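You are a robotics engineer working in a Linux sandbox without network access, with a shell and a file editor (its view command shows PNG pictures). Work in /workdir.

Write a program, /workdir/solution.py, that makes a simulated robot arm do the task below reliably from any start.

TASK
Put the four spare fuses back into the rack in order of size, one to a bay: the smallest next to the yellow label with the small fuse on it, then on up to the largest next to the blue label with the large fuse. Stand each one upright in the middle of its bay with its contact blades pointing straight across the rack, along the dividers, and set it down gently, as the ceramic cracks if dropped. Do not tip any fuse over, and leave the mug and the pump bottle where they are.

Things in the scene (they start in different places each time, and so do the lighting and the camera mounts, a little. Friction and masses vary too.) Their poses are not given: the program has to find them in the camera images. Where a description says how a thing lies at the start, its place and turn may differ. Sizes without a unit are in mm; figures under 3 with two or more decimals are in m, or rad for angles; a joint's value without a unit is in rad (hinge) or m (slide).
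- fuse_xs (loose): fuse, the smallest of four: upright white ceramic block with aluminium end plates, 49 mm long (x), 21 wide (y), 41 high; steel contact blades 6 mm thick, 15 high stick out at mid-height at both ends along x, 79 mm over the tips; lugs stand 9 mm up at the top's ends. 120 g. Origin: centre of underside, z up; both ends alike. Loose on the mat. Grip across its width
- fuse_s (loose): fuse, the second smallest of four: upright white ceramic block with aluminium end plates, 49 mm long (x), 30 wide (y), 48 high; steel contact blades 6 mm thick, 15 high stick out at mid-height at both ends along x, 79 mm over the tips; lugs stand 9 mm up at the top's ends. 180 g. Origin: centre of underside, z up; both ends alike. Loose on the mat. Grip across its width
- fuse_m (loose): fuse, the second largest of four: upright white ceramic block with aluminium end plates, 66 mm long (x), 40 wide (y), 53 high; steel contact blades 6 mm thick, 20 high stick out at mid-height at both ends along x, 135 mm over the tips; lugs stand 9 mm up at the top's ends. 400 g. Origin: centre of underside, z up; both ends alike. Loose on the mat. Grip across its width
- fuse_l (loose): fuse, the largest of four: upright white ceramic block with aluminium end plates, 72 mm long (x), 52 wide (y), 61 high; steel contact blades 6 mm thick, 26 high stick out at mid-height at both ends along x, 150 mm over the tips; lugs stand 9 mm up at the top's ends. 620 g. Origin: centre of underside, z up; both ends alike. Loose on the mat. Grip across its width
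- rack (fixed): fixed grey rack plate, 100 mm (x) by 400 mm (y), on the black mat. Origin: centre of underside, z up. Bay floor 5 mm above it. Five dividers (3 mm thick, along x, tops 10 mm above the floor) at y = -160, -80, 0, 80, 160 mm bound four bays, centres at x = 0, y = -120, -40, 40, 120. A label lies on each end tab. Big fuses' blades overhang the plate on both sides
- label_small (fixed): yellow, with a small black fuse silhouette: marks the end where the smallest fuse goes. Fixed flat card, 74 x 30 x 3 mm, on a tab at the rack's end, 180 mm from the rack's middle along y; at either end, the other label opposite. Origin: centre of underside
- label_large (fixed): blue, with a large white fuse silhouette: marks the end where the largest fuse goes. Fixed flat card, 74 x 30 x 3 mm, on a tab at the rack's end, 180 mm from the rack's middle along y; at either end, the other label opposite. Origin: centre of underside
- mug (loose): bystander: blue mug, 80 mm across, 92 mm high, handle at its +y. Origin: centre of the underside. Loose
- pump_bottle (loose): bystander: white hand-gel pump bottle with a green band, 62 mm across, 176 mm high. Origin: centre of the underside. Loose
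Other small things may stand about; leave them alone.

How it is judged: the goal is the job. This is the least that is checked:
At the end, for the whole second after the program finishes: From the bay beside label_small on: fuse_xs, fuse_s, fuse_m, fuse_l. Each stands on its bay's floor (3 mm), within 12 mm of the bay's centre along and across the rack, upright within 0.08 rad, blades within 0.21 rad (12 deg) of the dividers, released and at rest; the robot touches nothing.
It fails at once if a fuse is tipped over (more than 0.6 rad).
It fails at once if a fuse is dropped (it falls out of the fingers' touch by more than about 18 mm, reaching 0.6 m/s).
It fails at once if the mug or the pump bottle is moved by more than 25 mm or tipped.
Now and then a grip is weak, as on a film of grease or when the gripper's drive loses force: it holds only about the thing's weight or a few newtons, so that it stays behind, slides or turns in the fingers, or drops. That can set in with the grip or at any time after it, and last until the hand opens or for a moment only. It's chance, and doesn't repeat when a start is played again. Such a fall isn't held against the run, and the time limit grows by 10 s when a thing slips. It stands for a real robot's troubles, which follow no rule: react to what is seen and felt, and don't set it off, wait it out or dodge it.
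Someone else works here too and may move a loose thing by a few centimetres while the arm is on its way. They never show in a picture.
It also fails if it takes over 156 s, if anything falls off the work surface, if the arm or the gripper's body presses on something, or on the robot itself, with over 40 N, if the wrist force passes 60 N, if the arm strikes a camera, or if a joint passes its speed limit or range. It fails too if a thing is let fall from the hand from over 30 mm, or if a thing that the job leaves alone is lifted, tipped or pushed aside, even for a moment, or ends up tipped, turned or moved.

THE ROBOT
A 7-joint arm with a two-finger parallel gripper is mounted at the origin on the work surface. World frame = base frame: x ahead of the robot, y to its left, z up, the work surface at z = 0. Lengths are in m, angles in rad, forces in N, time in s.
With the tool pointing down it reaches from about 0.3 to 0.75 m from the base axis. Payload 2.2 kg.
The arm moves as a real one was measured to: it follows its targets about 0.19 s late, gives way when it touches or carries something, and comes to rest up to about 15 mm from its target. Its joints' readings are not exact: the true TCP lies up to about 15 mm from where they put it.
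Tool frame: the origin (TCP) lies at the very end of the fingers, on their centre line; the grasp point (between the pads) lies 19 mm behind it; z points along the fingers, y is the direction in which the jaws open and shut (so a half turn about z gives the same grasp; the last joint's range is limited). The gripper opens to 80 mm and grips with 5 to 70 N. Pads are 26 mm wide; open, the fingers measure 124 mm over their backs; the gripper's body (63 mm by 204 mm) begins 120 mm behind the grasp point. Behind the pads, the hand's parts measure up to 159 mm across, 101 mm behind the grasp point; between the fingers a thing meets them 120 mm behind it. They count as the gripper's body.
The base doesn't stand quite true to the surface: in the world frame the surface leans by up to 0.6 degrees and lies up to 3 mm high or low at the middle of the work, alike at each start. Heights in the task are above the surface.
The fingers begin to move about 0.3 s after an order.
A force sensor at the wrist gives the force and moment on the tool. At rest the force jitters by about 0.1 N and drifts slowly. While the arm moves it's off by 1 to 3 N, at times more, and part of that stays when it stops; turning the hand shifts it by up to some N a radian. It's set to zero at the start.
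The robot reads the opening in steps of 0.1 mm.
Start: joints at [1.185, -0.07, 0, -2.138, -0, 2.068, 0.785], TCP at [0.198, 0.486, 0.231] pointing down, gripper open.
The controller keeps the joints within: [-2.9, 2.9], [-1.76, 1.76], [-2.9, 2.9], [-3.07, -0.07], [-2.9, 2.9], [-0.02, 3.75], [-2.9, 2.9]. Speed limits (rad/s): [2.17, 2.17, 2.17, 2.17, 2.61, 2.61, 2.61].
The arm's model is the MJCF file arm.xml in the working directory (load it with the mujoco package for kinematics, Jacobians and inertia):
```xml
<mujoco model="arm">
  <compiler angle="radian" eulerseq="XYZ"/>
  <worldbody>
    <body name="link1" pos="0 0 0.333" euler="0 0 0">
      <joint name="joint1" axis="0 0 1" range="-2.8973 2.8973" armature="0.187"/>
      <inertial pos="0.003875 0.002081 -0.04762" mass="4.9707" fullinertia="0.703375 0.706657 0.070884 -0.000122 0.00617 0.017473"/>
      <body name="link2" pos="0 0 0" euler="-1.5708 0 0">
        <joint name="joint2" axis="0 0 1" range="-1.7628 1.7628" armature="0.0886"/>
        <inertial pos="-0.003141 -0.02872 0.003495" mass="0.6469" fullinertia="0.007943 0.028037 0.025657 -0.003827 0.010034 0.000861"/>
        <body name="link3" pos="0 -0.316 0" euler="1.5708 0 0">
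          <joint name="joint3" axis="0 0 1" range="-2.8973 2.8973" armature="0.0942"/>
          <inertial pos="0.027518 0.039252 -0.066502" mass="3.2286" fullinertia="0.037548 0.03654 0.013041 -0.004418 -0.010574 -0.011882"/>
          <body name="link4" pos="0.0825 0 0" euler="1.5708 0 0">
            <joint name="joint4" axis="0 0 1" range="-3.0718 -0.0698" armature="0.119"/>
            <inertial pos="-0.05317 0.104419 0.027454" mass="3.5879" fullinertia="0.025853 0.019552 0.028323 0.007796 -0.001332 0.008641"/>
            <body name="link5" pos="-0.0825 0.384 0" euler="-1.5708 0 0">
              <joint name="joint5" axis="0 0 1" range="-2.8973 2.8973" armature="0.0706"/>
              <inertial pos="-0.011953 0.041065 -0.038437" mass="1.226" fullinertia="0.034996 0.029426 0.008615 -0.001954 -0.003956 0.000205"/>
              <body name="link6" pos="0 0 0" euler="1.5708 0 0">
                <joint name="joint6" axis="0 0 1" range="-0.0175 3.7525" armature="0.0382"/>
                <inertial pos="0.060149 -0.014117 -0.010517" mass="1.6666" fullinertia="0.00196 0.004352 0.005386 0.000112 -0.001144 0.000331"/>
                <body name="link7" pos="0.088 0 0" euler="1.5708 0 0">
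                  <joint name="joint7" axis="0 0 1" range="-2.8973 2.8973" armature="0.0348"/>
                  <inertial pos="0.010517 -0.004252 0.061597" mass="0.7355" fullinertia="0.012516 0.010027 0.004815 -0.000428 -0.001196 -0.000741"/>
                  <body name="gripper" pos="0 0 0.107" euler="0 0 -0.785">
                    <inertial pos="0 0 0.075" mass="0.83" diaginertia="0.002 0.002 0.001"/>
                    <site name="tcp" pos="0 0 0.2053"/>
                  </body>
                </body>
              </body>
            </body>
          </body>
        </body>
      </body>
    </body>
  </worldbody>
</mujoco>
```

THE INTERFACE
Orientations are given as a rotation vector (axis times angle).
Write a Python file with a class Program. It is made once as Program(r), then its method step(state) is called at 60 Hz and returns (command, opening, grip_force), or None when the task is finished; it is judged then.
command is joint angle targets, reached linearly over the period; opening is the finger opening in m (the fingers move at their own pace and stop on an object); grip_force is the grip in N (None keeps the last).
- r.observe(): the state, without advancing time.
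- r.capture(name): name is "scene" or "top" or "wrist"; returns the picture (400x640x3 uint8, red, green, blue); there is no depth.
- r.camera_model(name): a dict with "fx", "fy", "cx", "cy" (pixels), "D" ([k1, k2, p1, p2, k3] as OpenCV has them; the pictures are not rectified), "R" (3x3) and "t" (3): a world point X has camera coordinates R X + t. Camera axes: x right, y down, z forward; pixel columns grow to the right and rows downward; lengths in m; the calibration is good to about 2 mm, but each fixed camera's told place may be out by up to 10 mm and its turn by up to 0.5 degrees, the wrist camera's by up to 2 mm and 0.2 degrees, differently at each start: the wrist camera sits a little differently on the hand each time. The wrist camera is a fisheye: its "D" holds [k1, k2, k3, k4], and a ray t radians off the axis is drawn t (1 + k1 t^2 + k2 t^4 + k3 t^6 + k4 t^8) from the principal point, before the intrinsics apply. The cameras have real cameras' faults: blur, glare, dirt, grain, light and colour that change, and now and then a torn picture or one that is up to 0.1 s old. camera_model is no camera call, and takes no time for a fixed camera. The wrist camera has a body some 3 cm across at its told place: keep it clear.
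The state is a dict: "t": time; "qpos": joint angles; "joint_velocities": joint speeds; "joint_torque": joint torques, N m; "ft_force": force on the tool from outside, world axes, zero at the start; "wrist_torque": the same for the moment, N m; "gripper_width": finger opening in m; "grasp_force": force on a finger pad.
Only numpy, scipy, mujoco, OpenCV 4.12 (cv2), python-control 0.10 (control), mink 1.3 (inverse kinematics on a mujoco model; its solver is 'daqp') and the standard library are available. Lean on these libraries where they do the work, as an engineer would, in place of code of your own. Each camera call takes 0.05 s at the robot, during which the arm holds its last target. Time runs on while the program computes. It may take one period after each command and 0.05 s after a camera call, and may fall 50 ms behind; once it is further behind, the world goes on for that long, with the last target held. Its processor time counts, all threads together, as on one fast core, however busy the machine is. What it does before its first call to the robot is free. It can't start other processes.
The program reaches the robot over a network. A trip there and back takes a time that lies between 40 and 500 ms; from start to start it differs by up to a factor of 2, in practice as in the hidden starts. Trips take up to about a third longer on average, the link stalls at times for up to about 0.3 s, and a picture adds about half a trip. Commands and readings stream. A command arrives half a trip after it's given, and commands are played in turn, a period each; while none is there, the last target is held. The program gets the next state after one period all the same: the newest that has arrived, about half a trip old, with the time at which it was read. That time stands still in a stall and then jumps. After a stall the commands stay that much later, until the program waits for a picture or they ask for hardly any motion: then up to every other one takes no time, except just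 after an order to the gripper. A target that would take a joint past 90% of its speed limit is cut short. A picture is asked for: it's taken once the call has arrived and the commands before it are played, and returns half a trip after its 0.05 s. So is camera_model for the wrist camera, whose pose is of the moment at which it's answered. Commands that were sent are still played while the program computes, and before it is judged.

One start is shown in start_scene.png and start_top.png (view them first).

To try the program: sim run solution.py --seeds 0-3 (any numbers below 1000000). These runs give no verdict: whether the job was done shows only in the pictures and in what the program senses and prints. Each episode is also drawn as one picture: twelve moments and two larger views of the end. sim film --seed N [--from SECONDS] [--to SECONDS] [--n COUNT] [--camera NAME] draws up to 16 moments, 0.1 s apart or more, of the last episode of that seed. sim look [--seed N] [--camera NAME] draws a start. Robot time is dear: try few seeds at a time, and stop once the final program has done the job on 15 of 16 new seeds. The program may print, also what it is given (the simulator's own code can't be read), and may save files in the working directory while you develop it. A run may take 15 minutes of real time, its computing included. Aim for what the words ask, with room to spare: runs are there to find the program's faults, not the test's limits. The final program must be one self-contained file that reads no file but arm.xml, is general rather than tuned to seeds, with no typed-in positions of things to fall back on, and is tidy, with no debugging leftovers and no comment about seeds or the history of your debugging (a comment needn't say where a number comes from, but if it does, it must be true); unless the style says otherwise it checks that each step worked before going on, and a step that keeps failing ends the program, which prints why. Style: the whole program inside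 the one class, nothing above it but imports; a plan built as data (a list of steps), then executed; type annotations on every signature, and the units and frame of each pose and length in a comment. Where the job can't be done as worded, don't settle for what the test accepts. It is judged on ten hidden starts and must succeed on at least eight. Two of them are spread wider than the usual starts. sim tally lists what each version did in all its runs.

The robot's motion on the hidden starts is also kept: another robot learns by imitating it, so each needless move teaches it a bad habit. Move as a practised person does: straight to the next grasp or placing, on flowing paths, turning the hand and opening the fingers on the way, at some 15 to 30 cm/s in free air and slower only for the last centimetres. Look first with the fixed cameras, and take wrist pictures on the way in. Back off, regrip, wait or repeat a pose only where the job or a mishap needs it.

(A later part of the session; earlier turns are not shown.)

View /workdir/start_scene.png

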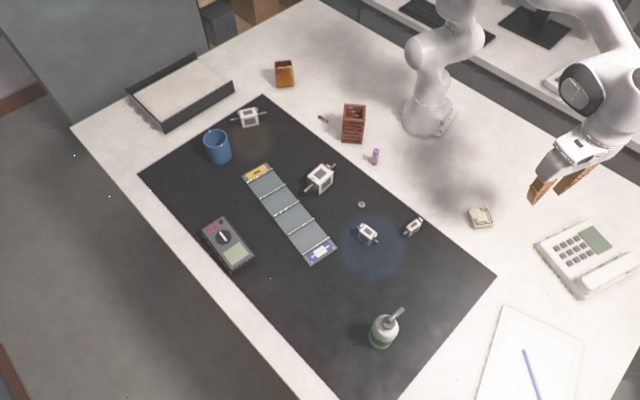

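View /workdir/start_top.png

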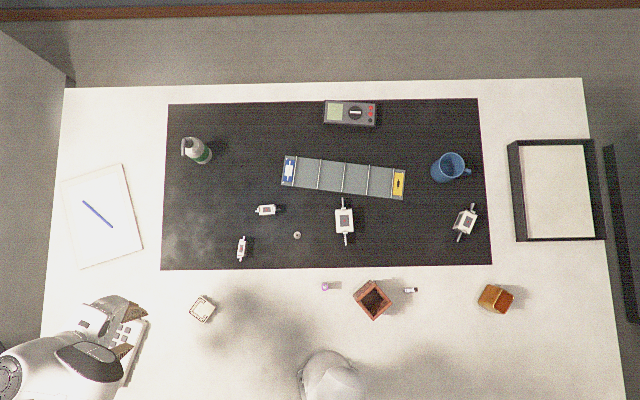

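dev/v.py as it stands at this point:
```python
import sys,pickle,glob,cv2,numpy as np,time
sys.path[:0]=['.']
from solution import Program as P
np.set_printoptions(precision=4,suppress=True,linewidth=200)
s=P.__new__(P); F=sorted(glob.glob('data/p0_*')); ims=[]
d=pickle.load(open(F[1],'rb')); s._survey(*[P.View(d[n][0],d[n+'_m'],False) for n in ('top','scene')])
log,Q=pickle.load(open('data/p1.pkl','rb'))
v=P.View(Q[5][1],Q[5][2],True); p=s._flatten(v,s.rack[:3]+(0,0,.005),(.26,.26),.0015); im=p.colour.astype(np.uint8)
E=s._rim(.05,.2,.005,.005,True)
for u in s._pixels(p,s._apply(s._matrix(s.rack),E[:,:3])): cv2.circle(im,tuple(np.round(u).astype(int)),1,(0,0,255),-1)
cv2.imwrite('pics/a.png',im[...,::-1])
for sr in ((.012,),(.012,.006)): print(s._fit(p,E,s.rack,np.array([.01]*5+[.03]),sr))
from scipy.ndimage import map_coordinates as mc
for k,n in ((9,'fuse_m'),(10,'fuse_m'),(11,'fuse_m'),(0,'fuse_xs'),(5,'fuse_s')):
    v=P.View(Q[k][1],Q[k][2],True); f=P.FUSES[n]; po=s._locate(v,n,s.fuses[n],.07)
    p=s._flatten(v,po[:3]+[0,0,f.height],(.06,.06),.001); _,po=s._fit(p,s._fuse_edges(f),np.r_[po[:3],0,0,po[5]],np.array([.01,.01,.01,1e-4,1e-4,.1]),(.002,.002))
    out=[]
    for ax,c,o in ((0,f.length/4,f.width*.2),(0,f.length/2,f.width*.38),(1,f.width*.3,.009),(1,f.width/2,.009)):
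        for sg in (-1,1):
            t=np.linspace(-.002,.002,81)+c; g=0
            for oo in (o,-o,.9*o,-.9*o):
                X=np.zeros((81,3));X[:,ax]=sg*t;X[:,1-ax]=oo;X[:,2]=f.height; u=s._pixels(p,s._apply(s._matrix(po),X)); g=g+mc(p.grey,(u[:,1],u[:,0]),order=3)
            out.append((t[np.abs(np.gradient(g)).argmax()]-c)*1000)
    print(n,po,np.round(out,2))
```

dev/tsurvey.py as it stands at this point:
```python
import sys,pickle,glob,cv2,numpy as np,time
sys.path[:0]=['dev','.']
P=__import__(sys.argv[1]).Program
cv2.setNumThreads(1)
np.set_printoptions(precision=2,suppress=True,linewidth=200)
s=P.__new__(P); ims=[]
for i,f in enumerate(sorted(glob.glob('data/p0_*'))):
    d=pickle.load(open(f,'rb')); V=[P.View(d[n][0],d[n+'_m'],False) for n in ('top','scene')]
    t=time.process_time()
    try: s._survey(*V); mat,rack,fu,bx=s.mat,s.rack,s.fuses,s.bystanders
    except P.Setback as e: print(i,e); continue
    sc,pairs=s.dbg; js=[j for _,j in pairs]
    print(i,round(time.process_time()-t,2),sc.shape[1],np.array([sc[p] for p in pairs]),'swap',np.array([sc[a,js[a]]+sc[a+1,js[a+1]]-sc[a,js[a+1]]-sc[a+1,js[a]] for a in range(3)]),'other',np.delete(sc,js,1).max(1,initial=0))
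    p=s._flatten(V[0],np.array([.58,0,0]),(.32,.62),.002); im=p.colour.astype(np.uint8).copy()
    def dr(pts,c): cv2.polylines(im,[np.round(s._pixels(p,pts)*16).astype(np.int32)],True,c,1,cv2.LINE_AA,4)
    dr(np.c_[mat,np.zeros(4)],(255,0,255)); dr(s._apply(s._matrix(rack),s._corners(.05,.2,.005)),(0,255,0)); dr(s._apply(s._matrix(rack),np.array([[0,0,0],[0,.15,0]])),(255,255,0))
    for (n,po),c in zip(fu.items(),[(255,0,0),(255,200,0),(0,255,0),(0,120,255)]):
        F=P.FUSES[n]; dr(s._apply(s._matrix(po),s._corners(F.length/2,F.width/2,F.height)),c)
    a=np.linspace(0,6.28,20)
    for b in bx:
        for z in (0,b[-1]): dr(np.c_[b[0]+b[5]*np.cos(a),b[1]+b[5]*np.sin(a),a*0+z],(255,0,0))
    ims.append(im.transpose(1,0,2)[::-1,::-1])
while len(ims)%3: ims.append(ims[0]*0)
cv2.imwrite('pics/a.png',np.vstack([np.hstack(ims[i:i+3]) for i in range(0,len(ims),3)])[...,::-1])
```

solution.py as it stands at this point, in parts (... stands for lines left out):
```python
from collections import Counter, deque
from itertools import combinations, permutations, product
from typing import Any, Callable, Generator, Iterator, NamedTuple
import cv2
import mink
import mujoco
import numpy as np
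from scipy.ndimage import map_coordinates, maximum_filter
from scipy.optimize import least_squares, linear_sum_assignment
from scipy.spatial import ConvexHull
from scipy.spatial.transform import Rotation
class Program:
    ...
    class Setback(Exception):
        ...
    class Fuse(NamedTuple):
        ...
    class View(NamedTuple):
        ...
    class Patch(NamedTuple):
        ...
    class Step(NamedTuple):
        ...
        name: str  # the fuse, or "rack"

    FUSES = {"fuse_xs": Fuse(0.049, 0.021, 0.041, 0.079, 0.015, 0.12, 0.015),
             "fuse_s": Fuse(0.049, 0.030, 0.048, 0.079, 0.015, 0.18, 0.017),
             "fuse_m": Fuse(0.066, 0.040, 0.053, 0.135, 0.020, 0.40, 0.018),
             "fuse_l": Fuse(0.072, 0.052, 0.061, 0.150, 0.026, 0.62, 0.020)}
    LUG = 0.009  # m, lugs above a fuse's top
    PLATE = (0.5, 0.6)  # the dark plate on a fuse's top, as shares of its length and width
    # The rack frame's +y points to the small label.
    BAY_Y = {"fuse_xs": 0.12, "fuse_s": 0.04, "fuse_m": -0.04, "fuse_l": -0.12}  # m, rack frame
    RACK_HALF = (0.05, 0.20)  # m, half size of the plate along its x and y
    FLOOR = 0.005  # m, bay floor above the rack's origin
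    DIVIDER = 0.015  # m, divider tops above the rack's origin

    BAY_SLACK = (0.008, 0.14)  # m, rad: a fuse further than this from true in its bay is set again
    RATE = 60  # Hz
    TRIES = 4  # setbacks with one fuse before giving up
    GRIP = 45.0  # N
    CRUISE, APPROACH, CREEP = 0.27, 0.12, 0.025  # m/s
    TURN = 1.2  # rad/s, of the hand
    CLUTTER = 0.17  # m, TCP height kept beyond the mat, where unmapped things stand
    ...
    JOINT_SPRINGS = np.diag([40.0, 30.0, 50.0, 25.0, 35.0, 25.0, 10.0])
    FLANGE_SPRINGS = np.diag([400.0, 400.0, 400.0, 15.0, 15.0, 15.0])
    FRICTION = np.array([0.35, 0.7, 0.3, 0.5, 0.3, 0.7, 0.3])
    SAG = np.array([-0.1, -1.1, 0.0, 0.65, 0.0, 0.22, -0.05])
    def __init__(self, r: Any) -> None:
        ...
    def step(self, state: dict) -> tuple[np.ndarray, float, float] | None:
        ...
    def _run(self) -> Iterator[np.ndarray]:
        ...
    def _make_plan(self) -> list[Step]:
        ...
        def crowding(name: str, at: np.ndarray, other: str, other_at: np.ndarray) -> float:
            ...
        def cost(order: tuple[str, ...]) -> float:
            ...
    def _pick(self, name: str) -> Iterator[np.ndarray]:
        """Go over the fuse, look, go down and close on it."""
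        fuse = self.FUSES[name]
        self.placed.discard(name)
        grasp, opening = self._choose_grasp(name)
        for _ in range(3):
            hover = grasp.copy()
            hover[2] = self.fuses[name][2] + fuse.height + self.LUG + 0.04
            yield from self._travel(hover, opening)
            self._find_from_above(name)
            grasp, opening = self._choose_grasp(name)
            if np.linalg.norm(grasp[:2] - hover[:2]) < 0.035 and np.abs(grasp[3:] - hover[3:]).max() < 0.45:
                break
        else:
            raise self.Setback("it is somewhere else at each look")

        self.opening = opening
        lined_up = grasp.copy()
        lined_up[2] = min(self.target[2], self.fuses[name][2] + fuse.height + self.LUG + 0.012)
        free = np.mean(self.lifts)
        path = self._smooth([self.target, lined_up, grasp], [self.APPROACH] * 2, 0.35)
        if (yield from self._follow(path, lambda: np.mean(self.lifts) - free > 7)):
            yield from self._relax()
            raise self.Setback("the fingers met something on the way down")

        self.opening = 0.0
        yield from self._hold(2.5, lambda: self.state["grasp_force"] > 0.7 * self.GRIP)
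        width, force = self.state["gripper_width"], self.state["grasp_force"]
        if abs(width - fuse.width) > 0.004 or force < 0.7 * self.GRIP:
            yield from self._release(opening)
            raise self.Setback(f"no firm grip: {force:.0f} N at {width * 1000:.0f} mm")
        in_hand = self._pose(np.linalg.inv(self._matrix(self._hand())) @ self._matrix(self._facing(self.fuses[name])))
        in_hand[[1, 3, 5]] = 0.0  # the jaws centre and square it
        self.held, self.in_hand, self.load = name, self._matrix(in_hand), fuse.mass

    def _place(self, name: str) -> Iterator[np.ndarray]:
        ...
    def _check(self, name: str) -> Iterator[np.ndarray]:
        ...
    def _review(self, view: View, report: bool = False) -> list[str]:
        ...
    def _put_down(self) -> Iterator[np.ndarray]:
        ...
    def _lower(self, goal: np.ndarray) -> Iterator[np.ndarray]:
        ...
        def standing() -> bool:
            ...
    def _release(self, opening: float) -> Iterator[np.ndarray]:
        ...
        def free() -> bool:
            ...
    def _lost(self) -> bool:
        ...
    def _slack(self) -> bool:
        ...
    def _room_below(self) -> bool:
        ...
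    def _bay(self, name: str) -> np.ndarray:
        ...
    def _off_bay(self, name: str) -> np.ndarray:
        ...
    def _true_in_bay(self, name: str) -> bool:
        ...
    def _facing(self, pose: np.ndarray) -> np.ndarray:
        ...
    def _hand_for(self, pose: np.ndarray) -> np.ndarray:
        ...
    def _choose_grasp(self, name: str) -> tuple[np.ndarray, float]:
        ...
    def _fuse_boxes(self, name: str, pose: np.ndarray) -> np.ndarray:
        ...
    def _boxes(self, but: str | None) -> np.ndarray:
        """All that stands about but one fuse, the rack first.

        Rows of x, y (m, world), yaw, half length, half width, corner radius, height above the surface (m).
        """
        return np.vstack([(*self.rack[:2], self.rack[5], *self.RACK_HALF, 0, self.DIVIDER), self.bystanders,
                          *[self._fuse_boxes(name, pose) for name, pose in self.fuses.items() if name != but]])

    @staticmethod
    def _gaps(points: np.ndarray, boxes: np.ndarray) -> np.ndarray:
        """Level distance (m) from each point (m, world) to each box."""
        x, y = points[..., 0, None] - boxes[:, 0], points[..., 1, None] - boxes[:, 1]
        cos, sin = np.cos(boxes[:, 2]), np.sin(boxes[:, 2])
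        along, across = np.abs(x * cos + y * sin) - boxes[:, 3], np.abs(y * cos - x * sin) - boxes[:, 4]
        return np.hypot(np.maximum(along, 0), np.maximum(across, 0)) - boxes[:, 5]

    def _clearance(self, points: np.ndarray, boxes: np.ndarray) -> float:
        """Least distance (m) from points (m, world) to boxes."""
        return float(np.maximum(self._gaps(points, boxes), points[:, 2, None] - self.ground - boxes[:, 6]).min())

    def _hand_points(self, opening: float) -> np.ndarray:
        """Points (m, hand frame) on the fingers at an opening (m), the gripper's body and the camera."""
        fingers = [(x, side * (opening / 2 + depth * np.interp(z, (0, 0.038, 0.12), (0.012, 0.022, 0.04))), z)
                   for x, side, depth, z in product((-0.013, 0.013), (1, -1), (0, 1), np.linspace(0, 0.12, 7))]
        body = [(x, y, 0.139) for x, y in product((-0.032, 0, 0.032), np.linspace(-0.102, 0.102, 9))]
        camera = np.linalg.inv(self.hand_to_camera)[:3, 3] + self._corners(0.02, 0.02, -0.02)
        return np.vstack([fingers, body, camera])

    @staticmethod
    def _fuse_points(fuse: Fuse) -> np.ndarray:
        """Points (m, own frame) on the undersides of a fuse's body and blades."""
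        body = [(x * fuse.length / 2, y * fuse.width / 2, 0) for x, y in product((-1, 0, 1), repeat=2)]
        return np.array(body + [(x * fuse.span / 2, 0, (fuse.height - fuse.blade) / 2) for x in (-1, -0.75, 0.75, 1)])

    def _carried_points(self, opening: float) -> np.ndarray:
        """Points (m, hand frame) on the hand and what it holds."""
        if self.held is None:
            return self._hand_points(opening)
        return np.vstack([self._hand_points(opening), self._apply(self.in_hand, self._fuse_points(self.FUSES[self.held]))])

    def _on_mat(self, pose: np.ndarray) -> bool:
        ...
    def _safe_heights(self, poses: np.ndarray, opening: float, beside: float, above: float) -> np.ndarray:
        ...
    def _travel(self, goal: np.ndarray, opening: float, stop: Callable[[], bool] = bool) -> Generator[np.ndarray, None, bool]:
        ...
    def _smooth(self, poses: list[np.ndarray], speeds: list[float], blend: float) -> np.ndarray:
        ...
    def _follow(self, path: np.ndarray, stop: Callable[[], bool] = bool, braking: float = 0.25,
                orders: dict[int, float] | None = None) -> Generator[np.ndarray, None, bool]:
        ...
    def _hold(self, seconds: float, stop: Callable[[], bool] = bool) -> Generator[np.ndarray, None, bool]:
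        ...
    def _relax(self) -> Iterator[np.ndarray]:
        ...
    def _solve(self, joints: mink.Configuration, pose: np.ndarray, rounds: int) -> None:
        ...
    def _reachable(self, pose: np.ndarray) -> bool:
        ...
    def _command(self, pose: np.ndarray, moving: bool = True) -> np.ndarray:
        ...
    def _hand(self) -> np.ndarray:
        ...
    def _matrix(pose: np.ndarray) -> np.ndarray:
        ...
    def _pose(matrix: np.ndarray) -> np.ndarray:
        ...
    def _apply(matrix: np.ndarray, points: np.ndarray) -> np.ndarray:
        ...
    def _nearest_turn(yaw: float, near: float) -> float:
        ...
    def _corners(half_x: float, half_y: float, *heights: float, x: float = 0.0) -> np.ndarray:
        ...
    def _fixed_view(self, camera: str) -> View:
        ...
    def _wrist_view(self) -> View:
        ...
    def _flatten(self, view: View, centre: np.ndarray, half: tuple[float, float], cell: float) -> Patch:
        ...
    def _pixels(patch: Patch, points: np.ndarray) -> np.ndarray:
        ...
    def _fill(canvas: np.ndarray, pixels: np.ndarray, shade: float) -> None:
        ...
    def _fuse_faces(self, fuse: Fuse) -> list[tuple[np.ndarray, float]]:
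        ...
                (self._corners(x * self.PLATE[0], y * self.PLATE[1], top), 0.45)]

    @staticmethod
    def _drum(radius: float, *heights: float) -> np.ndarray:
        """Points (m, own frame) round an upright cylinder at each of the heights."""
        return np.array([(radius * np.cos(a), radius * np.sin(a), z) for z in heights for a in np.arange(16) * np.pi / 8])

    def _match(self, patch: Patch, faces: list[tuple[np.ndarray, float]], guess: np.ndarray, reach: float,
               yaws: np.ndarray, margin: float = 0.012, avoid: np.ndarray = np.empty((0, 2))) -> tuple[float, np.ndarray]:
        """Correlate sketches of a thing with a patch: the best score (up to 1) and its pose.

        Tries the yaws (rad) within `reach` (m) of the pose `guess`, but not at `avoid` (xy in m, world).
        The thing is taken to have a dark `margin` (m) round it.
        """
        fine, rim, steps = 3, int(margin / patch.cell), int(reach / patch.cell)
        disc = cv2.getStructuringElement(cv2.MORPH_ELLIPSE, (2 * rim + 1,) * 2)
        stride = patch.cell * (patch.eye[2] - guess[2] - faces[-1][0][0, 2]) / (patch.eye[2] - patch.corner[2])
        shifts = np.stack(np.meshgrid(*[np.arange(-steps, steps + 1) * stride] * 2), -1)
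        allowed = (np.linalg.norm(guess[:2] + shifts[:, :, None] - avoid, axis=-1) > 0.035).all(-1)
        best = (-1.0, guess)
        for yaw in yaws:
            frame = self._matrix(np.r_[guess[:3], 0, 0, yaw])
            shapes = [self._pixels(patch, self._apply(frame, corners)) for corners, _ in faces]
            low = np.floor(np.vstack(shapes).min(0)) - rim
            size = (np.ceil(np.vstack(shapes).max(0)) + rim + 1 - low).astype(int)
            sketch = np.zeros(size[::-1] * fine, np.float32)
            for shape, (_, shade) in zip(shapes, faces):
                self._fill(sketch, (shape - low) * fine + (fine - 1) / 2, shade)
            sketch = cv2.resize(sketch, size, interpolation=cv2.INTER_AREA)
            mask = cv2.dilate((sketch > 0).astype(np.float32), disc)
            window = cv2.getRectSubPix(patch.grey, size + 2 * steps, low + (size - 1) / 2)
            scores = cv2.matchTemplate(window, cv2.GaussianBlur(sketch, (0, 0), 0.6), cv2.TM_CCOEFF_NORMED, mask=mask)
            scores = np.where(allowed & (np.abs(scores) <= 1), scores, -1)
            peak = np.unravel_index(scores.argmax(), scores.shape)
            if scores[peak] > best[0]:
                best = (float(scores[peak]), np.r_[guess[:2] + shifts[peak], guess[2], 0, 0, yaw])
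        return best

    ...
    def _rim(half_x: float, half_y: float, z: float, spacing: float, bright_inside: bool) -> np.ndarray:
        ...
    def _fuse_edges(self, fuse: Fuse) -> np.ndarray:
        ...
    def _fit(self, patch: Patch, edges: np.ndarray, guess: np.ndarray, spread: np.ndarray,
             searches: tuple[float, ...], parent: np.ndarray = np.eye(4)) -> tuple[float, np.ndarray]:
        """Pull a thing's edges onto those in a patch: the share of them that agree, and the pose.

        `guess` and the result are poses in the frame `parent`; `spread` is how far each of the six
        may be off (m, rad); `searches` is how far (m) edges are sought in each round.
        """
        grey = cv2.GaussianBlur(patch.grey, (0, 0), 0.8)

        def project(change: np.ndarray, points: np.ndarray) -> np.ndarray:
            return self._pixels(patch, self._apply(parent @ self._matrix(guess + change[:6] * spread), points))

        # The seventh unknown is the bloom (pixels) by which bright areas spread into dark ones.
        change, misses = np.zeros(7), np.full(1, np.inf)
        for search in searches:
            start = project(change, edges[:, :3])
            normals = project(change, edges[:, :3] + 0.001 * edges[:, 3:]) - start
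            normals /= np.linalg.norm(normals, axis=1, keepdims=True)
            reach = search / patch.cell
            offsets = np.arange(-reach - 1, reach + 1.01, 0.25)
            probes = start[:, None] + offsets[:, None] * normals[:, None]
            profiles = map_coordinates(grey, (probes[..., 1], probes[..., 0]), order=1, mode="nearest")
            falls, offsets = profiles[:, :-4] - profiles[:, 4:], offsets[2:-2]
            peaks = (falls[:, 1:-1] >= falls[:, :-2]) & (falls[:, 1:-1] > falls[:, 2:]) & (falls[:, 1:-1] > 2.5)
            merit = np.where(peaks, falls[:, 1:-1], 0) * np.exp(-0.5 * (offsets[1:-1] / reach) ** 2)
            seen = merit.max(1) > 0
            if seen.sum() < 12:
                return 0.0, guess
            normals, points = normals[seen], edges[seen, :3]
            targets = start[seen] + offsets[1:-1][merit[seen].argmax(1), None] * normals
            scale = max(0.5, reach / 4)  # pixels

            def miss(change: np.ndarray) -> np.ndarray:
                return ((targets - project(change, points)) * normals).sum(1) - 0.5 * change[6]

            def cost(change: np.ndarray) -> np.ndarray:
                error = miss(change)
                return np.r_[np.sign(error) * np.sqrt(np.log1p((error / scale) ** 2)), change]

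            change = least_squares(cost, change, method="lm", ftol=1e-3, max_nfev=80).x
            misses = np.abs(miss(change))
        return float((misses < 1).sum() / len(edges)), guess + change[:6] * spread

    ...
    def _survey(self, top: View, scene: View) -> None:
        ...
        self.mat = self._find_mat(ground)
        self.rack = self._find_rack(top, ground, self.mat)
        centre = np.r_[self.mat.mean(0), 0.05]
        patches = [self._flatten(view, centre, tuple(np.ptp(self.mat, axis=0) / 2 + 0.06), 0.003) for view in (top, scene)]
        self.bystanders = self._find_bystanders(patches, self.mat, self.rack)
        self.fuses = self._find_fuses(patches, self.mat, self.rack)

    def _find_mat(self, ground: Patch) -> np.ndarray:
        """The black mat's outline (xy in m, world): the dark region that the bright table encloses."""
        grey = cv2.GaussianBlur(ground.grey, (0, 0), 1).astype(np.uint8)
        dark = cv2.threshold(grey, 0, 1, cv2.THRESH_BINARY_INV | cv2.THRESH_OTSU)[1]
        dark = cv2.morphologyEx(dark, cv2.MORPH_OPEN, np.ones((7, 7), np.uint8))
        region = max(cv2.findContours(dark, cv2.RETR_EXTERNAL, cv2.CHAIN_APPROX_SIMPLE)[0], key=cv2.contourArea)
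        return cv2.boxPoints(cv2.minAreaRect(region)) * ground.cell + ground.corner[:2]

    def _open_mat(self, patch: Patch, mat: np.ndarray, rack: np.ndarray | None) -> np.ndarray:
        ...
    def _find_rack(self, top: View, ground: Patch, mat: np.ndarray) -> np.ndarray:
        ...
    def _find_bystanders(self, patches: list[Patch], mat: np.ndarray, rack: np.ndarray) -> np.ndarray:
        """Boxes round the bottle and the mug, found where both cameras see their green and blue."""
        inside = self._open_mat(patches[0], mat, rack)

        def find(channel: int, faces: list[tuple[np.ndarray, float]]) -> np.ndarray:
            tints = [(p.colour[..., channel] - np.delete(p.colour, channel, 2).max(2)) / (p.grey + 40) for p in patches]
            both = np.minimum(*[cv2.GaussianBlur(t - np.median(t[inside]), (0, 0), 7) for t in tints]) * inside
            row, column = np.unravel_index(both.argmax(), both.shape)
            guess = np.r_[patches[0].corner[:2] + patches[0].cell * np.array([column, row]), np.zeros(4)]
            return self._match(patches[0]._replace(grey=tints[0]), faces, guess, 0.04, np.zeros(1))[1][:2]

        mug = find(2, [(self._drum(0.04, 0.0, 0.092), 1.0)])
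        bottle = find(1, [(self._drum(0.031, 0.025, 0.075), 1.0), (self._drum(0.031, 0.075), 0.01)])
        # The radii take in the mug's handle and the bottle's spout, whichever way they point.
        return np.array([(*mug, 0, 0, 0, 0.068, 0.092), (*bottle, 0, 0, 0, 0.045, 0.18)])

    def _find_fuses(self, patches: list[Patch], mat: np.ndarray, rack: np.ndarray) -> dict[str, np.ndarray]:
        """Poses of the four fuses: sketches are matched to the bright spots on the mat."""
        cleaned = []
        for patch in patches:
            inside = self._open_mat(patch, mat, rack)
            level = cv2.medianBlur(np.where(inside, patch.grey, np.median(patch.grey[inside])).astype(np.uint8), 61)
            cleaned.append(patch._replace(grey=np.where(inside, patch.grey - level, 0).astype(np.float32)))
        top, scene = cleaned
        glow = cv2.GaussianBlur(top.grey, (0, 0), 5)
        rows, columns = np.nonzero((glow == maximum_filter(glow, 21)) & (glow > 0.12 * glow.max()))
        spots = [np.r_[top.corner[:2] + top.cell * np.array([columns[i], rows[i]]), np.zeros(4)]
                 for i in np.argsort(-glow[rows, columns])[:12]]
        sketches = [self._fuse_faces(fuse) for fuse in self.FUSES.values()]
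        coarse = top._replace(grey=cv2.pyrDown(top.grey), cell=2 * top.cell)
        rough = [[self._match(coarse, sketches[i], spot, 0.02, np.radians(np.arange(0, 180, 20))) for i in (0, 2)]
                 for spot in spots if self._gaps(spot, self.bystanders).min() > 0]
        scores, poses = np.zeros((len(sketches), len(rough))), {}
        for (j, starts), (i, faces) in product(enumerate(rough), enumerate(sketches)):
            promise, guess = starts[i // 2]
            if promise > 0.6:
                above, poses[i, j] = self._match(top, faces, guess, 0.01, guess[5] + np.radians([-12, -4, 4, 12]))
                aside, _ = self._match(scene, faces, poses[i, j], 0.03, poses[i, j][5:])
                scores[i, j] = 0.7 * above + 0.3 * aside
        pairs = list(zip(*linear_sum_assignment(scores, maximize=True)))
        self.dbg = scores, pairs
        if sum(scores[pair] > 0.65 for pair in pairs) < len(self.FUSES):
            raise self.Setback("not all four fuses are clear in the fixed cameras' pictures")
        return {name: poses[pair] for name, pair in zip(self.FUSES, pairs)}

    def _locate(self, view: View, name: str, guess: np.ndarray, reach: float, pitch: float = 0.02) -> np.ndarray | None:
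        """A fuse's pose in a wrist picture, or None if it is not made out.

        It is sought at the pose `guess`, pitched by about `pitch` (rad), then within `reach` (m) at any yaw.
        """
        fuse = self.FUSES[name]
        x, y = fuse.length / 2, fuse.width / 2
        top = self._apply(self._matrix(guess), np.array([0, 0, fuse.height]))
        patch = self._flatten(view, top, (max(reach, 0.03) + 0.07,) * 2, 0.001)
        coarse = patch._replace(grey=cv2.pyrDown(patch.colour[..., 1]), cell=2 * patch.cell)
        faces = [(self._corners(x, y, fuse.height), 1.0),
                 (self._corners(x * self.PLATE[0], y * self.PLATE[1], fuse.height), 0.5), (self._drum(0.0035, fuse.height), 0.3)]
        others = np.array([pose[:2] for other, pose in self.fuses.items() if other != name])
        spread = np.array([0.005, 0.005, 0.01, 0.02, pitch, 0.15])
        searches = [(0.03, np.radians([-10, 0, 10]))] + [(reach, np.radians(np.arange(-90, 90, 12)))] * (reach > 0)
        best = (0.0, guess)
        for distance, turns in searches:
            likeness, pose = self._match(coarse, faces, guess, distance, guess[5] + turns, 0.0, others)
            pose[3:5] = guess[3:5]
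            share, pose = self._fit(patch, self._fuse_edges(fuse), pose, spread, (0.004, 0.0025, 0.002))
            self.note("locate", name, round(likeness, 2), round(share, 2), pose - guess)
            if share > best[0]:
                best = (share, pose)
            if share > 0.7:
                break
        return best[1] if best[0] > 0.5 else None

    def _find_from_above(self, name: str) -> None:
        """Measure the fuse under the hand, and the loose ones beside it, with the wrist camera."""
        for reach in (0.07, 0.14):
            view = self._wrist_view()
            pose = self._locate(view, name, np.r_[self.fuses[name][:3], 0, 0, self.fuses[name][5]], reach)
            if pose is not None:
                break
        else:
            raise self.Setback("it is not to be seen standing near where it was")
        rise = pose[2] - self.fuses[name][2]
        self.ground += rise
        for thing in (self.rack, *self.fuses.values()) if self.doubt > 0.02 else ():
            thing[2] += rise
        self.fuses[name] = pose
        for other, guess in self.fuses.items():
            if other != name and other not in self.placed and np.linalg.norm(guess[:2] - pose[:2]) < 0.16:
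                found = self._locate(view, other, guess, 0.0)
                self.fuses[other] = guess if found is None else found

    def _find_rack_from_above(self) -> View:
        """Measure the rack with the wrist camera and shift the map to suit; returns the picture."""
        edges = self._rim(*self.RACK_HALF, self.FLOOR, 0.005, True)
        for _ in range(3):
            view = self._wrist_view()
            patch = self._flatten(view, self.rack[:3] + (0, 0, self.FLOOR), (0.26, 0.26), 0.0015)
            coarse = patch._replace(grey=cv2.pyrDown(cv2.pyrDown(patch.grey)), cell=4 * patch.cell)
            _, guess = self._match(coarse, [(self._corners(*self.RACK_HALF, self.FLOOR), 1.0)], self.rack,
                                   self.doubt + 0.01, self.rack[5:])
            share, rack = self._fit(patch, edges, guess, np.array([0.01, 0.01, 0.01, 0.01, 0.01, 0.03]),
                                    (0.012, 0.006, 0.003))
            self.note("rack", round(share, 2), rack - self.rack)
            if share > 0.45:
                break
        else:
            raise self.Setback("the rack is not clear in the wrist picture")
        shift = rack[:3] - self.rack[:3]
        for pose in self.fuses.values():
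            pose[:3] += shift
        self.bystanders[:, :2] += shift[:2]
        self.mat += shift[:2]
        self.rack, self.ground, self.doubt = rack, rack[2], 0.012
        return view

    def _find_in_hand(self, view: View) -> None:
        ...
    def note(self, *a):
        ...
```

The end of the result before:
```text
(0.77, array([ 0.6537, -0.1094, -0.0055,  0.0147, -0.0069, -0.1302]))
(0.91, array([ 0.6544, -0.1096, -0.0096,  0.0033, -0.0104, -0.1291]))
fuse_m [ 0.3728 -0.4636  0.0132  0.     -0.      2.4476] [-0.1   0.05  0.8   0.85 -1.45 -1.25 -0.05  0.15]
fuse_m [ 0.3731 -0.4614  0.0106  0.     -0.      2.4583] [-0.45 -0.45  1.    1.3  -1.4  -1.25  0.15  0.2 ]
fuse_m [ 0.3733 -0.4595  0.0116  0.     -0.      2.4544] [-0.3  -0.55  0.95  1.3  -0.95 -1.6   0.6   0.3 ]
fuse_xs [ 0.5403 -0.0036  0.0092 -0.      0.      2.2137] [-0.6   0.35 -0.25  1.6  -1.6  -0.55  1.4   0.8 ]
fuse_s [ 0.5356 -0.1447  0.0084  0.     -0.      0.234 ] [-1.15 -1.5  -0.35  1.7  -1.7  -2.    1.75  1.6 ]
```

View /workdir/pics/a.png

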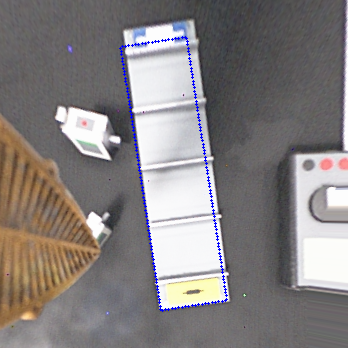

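```bash
cd /workdir; python - <<'E'
s=open('solution.py').read()
def rep(a,b):
    global s
    assert a in s,a
    s=s.replace(a,b)
rep("PLATE = (0.5, 0.6)","PLATE = (0.5, 0.55)")
rep('''            _, guess = self._match(coarse, [(self._corners(*self.RACK_HALF, self.FLOOR), 1.0)], self.rack,
                                   self.doubt + 0.01, self.rack[5:])
''','''            _, guess = max((self._match(coarse, plate, self.rack + (0, 0, rise, 0, 0, 0), self.doubt + 0.01, self.rack[5:])
                            for rise in np.linspace(-0.6, 0.6, 5) * self.doubt), key=lambda match: match[0])
''')
rep('''        for _ in range(3):
            view = self._wrist_view()
''','''        plate = [(self._corners(*self.RACK_HALF, self.FLOOR), 1.0)]
        for _ in range(3):
            view = self._wrist_view()
''')
# faster correlation
rep('''            scores = cv2.matchTemplate(window, cv2.GaussianBlur(sketch, (0, 0), 0.6), cv2.TM_CCOEFF_NORMED, mask=mask)
            scores = np.where(allowed & (np.abs(scores) <= 1), scores, -1)
''','''            scores = self._correlate(window, cv2.GaussianBlur(sketch, (0, 0), 0.6), mask) * allowed
''')
rep("mask = cv2.dilate((sketch > 0).astype(np.float32), disc)","mask = cv2.dilate((sketch > (0 if rim else 0.25)).astype(np.float32), disc)")
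rep('''    def _match(''','''    @staticmethod
    def _correlate(window: np.ndarray, sketch: np.ndarray, mask: np.ndarray) -> np.ndarray:
        """Normalised correlation within a mask, at each place of the sketch in the window."""
        count = mask.sum()
        sketch = (sketch - (sketch * mask).sum() / count) * mask
        window = window - window.mean()
        shared, total, squares = (cv2.matchTemplate(a, b, cv2.TM_CCORR)
                                  for a, b in ((window, sketch), (window, mask), (window ** 2, mask)))
        variation = np.maximum(squares - total ** 2 / count, 0.01 * count * window.var() + 1e-9)
        return shared / np.sqrt(variation * (sketch ** 2).sum())

    def _match(''')
a=s.index("            tints = [(p.colour[..., channel]"); b=s.index("        mug = find(")
s=s[:a]+'''            tints = [(p.colour[..., channel] - np.delete(p.colour, channel, 2).max(2)) / (p.grey + 40) for p in patches]
            both = np.minimum(*[cv2.GaussianBlur(t - np.median(t[inside]), (0, 0), 7) for t in tints]) * inside
            found = []
            for spot in self._peaks(patches[0], both, 3):
                matches = [self._match(p._replace(grey=t), faces, spot, 0.04, np.zeros(1)) for p, t in zip(patches, tints)]
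                found.append((matches[0][0] + matches[1][0], matches[0][1][:2]))
            if not found:
                raise self.Setback("the mug or the bottle does not show")
            return max(found, key=lambda match: match[0])[1]

'''+s[b:]
a=s.index("        glow = cv2.Gauss"); b=s.index("        sketches = [")
s=s[:a]+"        spots = self._peaks(top, cv2.GaussianBlur(top.grey, (0, 0), 5), 12)\n"+s[b:]
rep('''    def _find_mat(''','''    @staticmethod
    def _peaks(patch: Patch, strength: np.ndarray, count: int) -> list[np.ndarray]:
        """Poses on the surface under the highest peaks of a map laid out like the patch."""
        rows, columns = np.nonzero((strength == maximum_filter(strength, 21)) & (strength > 0.12 * strength.max()))
        return [np.r_[patch.corner[:2] + patch.cell * np.array([columns[i], rows[i]]), np.zeros(4)]
                for i in np.argsort(-strength[rows, columns])[:count]]

    def _find_mat(''')
rep("0, 0, 0, 0.045, 0.18)","0, 0, 0, 0.052, 0.18)")
a=s.index("        coarse = patch._replace(grey=cv2.pyrDown(patch.colour[..., 1])"); b=s.index("    def _find_from_above")
s=s[:a]+'''        patch = patch._replace(grey=patch.colour[..., 1:].mean(2))  # the red dot and brown fingers come out dark
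        coarse = patch._replace(grey=cv2.pyrDown(patch.grey), cell=2 * patch.cell)
        lid = [(self._corners(x, y, fuse.height), 1.0),
               (self._corners(x * self.PLATE[0], y * self.PLATE[1], fuse.height), 0.6),
               (self._drum(0.0035, fuse.height), 0.3)]
        others = np.array([pose[:2] for other, pose in self.fuses.items() if other != name])
        spread = np.array([0.005, 0.005, 0.01, 0.005, pitch, 0.15])
        searches = [(0.03, np.radians([-10, 0, 10]))] + [(reach, np.radians(np.arange(-90, 90, 12)))] * (reach > 0)
        best = (0.0, guess)
        # The top's markings tell it on any background; its outline does when glare hides them.
        for (distance, turns), (faces, margin) in product(searches, ((lid, 0.0), (self._fuse_faces(fuse), 0.008))):
            likeness, pose = self._match(coarse, faces, guess, distance, guess[5] + turns, margin, others)
            pose[3:5] = guess[3:5]
            share, pose = self._fit(patch, self._fuse_edges(fuse), pose, spread, (0.004, 0.0025, 0.002))
            ceramic = self._apply(self._matrix(pose), self._rim(0.75 * x, 0.78 * y, fuse.height, 0.004, True)[:, :3])
            column, row = self._pixels(patch, ceramic).T
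            red, blue = (map_coordinates(patch.colour[..., i], (row, column), order=1) for i in (0, 2))
            white = np.mean((blue > 0.7 * red) & (blue > 0.55 * np.percentile(blue, 90)))
            self.note("locate", name, round(likeness, 2), round(share, 2), round(white, 2), pose - guess)
            if white > 0.75 and share > best[0]:
                best = (share, pose)
            if best[0] > 0.75:
                break
        return best[1] if best[0] > 0.55 else None

'''+s[b:]
rep('''            if seen.sum() < 12:
                return 0.0, guess
''','''            if seen.sum() < 12:
                return 0.0, guess
            telling = seen | (profiles.min(1) < 245)  # in burnt-out areas an edge cannot show
''')
rep("return float((misses < 1).sum() / len(edges))","return float((misses < 1).sum() / max(telling.sum(), 0.55 * len(edges)))")
open('solution.py','w').write(s)
E
cat > dev/v.py <<'E'
import sys,pickle,glob,cv2,numpy as np,time
sys.path[:0]=['.']
from solution import Program as P
cv2.setNumThreads(1)
np.set_printoptions(precision=4,suppress=True,linewidth=200)
s=P.__new__(P); F=sorted(glob.glob('data/p0_*'))
d=pickle.load(open(F[1],'rb')); s._survey(*[P.View(d[n][0],d[n+'_m'],False) for n in ('top','scene')])
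s.note=print
log,Q=pickle.load(open('data/p1.pkl','rb')); ims=[]
for k,n in ((9,'fuse_m'),(10,'fuse_m'),(11,'fuse_m'),(0,'fuse_xs'),(5,'fuse_s'),(6,'fuse_s'),(0,'fuse_l'),(6,'fuse_xs')):
    v=P.View(Q[k][1],Q[k][2],True); t=time.process_time(); po=s._locate(v,n,s.fuses[n],.07); print(k,po,time.process_time()-t)
s.doubt=.03
for k in (5,6,7,8,14,15,16,17,18):
    s._wrist_view=lambda:P.View(Q[k][1],Q[k][2],True); t=time.process_time()
    try:s._find_rack_from_above()
    except P.Setback: pass
    print(k,s.rack,time.process_time()-t)
E
export OMP_NUM_THREADS=1; python dev/v.py; sed -i 's/print(i,round/print(i,bx[:,:2].ravel(),round/' dev/tsurvey.py; python dev/tsurvey.py solution
```

```text
locate fuse_m 0.79 1.0 1.0 [-0.003  -0.0071  0.0136  0.0019 -0.0183  0.0771]
9 [ 0.372  -0.463   0.0136  0.0019 -0.0183  2.4507] 0.07345179000000002
locate fuse_m 0.79 0.99 1.0 [-0.0026 -0.0053  0.0123  0.0016 -0.0183  0.0818]
10 [ 0.3724 -0.4612  0.0123  0.0016 -0.0183  2.4554] 0.0726355700000001
locate fuse_m 0.74 0.98 1.0 [-0.002  -0.0035  0.0124  0.0031 -0.0131  0.0833]
11 [ 0.373  -0.4595  0.0124  0.0031 -0.0131  2.4569] 0.07744952999999999
locate fuse_xs 0.76 1.0 1.0 [ 0.0063 -0.0035  0.0106 -0.0001  0.0199  0.0531]
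0 [ 0.5403 -0.0034  0.0106 -0.0001  0.0199  2.2173] 0.05860267999999991
locate fuse_s 0.76 0.91 1.0 [-0.0006 -0.0139  0.0034  0.0005  0.0071 -0.0405]
5 [ 0.5334 -0.1489  0.0034  0.0005  0.0071  0.2387] 0.05816188000000011
locate fuse_s 0.77 0.97 1.0 [-0.001  -0.0128  0.0054  0.0002 -0.0036 -0.0438]
6 [ 0.5331 -0.1478  0.0054  0.0002 -0.0036  0.2354] 0.05822435000000015
locate fuse_l 0.28 0.7 1.0 [ 0.0025 -0.002   0.0083  0.0046 -0.0351 -0.0116]
locate fuse_l 0.69 0.7 1.0 [ 0.0025 -0.0021  0.0083  0.0045 -0.0348 -0.0115]
locate fuse_l 0.43 0.27 1.0 [ 0.0498 -0.0427 -0.0125 -0.0002 -0.0124 -1.5377]
locate fuse_l 0.67 0.7 1.0 [ 0.0025 -0.0022  0.0084  0.0045 -0.0332 -0.0104]
0 [ 0.3865  0.283   0.0083  0.0046 -0.0351  0.6167] 0.39710363000000015
locate fuse_xs 0.43 0.82 0.42 [-0.0186 -0.0335 -0.0111 -0.002   0.0075 -0.1679]
locate fuse_xs 0.35 0.59 0.19 [-0.0046 -0.0155 -0.0163 -0.0015 -0.0056 -0.1291]
locate fuse_xs 0.53 0.0 1.0 [0.036  0.07   0.     0.     0.     0.9425]
locate fuse_xs 0.43 0.14 1.0 [ 0.0417  0.0668 -0.005  -0.0003  0.     -1.4672]
6 None 0.2822497099999999
rack 0.96 [ 0.0035 -0.0037  0.0159 -0.0064 -0.0146  0.0217]
5 [ 0.6514 -0.1103  0.0159 -0.0064 -0.0146 -0.1299] 0.06515135999999977
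rack 0.95 [-0.0006  0.0013 -0.0002  0.0003  0.0009  0.0018]
6 [ 0.6508 -0.109   0.0156 -0.0061 -0.0137 -0.1281] 0.07341028000000005
rack 0.93 [-0.0007  0.0009 -0.0005 -0.0006  0.0045  0.0008]
7 [ 0.6501 -0.108   0.0152 -0.0067 -0.0092 -0.1272] 0.06444050999999984
rack 0.94 [ 0.0001  0.0001  0.0008  0.001  -0.0052 -0.0002]
8 [ 0.6502 -0.1079  0.0159 -0.0058 -0.0144 -0.1275] 0.0809423899999997
rack 0.93 [-0.0029 -0.0059 -0.0026 -0.0038  0.0051 -0.0033]
14 [ 0.6473 -0.1138  0.0133 -0.0096 -0.0093 -0.1307] 0.08043622000000017
rack 0.88 [-0.0004  0.0017 -0.0002 -0.0033 -0.0016  0.0025]
15 [ 0.6469 -0.1121  0.0131 -0.0129 -0.0109 -0.1283] 0.07270029599999983
rack 0.89 [-0.0004  0.0001 -0.0002  0.0002  0.003   0.0001]
16 [ 0.6465 -0.112   0.0129 -0.0127 -0.0079 -0.1282] 0.08413965100000009
rack 0.92 [ 0.0001  0.0002  0.0002 -0.0001 -0.0043  0.0005]
17 [ 0.6467 -0.1118  0.013  -0.0128 -0.0122 -0.1277] 0.07606197000000048
rack 0.94 [ 0.0007 -0.0032 -0.0001  0.0024  0.0044 -0.0039]
18 [ 0.6474 -0.1149  0.013  -0.0104 -0.0078 -0.1316] 0.07285468999999978
0 [ 0.64 -0.44  0.64  0.46] 1.03 9 [0.91 0.9  0.9  0.78] swap [0.26 0.57 0.35] other [0.61 0.66 0.67 0.66]
1 [ 0.67 -0.4   0.7   0.41] 1.2 9 [0.88 0.93 0.78 0.82] swap [0.33 0.46 0.25] other [0.63 0.68 0.65 0.62]
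2 [ 0.68 -0.43  0.65  0.45] 1.18 9 [0.88 0.87 0.91 0.91] swap [0.29 0.48 0.37] other [0.66 0.71 0.66 0.64]
3 [ 0.68 -0.44  0.69  0.45] 1.03 8 [0.91 0.93 0.88 0.94] swap [0.28 0.46 0.42] other [0.58 0.65 0.65 0.65]
4 [ 0.69 -0.42  0.64  0.4 ] 0.91 8 [0.85 0.87 0.91 0.9 ] swap [0.27 1.07 0.32] other [0.65 0.69 0.68 0.65]
5 [ 0.68 -0.45  0.62  0.4 ] 1.1 9 [0.87 0.88 0.87 0.89] swap [0.21 0.55 0.27] other [0.6  0.66 0.66 0.66]
6 [ 0.66 -0.44  0.67  0.45] 0.77 7 [0.93 0.84 0.9  0.91] swap [0.31 0.45 0.37] other [0.57 0.64 0.67 0.65]
7 [ 0.69 -0.45  0.7   0.43] 0.93 9 [0.88 0.93 0.92 0.92] swap [0.24 0.54 0.35] other [0.66 0.66 0.66 0.65]
8 [ 0.64 -0.45  0.63  0.4 ] 1.07 9 [0.91 0.89 0.81 0.93] swap [0.3  0.41 0.3 ] other [0.57 0.64 0.66 0.65]
9 [ 0.62 -0.46  0.66  0.45] 1.03 9 [0.89 0.91 0.78 0.91] swap [0.32 0.39 0.24] other [0.61 0.66 0.66 0.65]
10 [ 0.62 -0.42  0.68  0.39] 1.18 9 [0.86 0.9  0.92 0.93] swap [0.2  0.56 0.33] other [0.61 0.69 0.64 0.63]
11 [ 0.66 -0.45  0.65  0.4 ] 0.89 8 [0.9  0.94 0.91 0.92] swap [0.26 0.49 0.31] other [0.57 0.65 0.68 0.65]
12 [ 0.67 -0.42  0.6   0.46] 0.87 7 [0.9  0.89 0.9  0.88] swap [0.31 0.54 0.25] other [0.6  0.68 0.66 0.65]
13 [ 0.71 -0.41  0.62  0.43] 0.83 8 [0.92 0.89 0.89 0.92] swap [0.25 0.5  0.35] other [0.63 0.7  0.68 0.63]
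14 [ 0.71 -0.41  0.65  0.4 ] 1.04 9 [0.91 0.89 0.9  0.92] swap [0.19 0.48 0.37] other [0.69 0.64 0.65 0.63]
15 [ 0.62 -0.41  0.63  0.41] 1.19 10 [0.91 0.91 0.87 0.91] swap [0.25 0.49 0.32] other [0.63 0.65 0.66 0.62]
16 [ 0.65 -0.45  0.64  0.46] 0.97 9 [0.88 0.89 0.93 0.9 ] swap [0.24 0.56 0.33] other [0.66 0.67 0.64 0.63]
17 [ 0.67 -0.4   0.66  0.42] 1.02 9 [0.89 0.87 0.9  0.91] swap [0.31 0.54 0.32] other [0.59 0.67 0.67 0.64]
18 [ 0.61 -0.4   0.67  0.42] 0.74 6 [0.88 0.9  0.9  0.91] swap [0.24 0.56 0.37] other [0.61 0.69 0.69 0.66]
19 [ 0.62 -0.42  0.7   0.47] 0.96 10 [0.89 0.84 0.89 0.84] swap [0.16 0.43 0.32] other [0.61 0.68 0.66 0.62]
```

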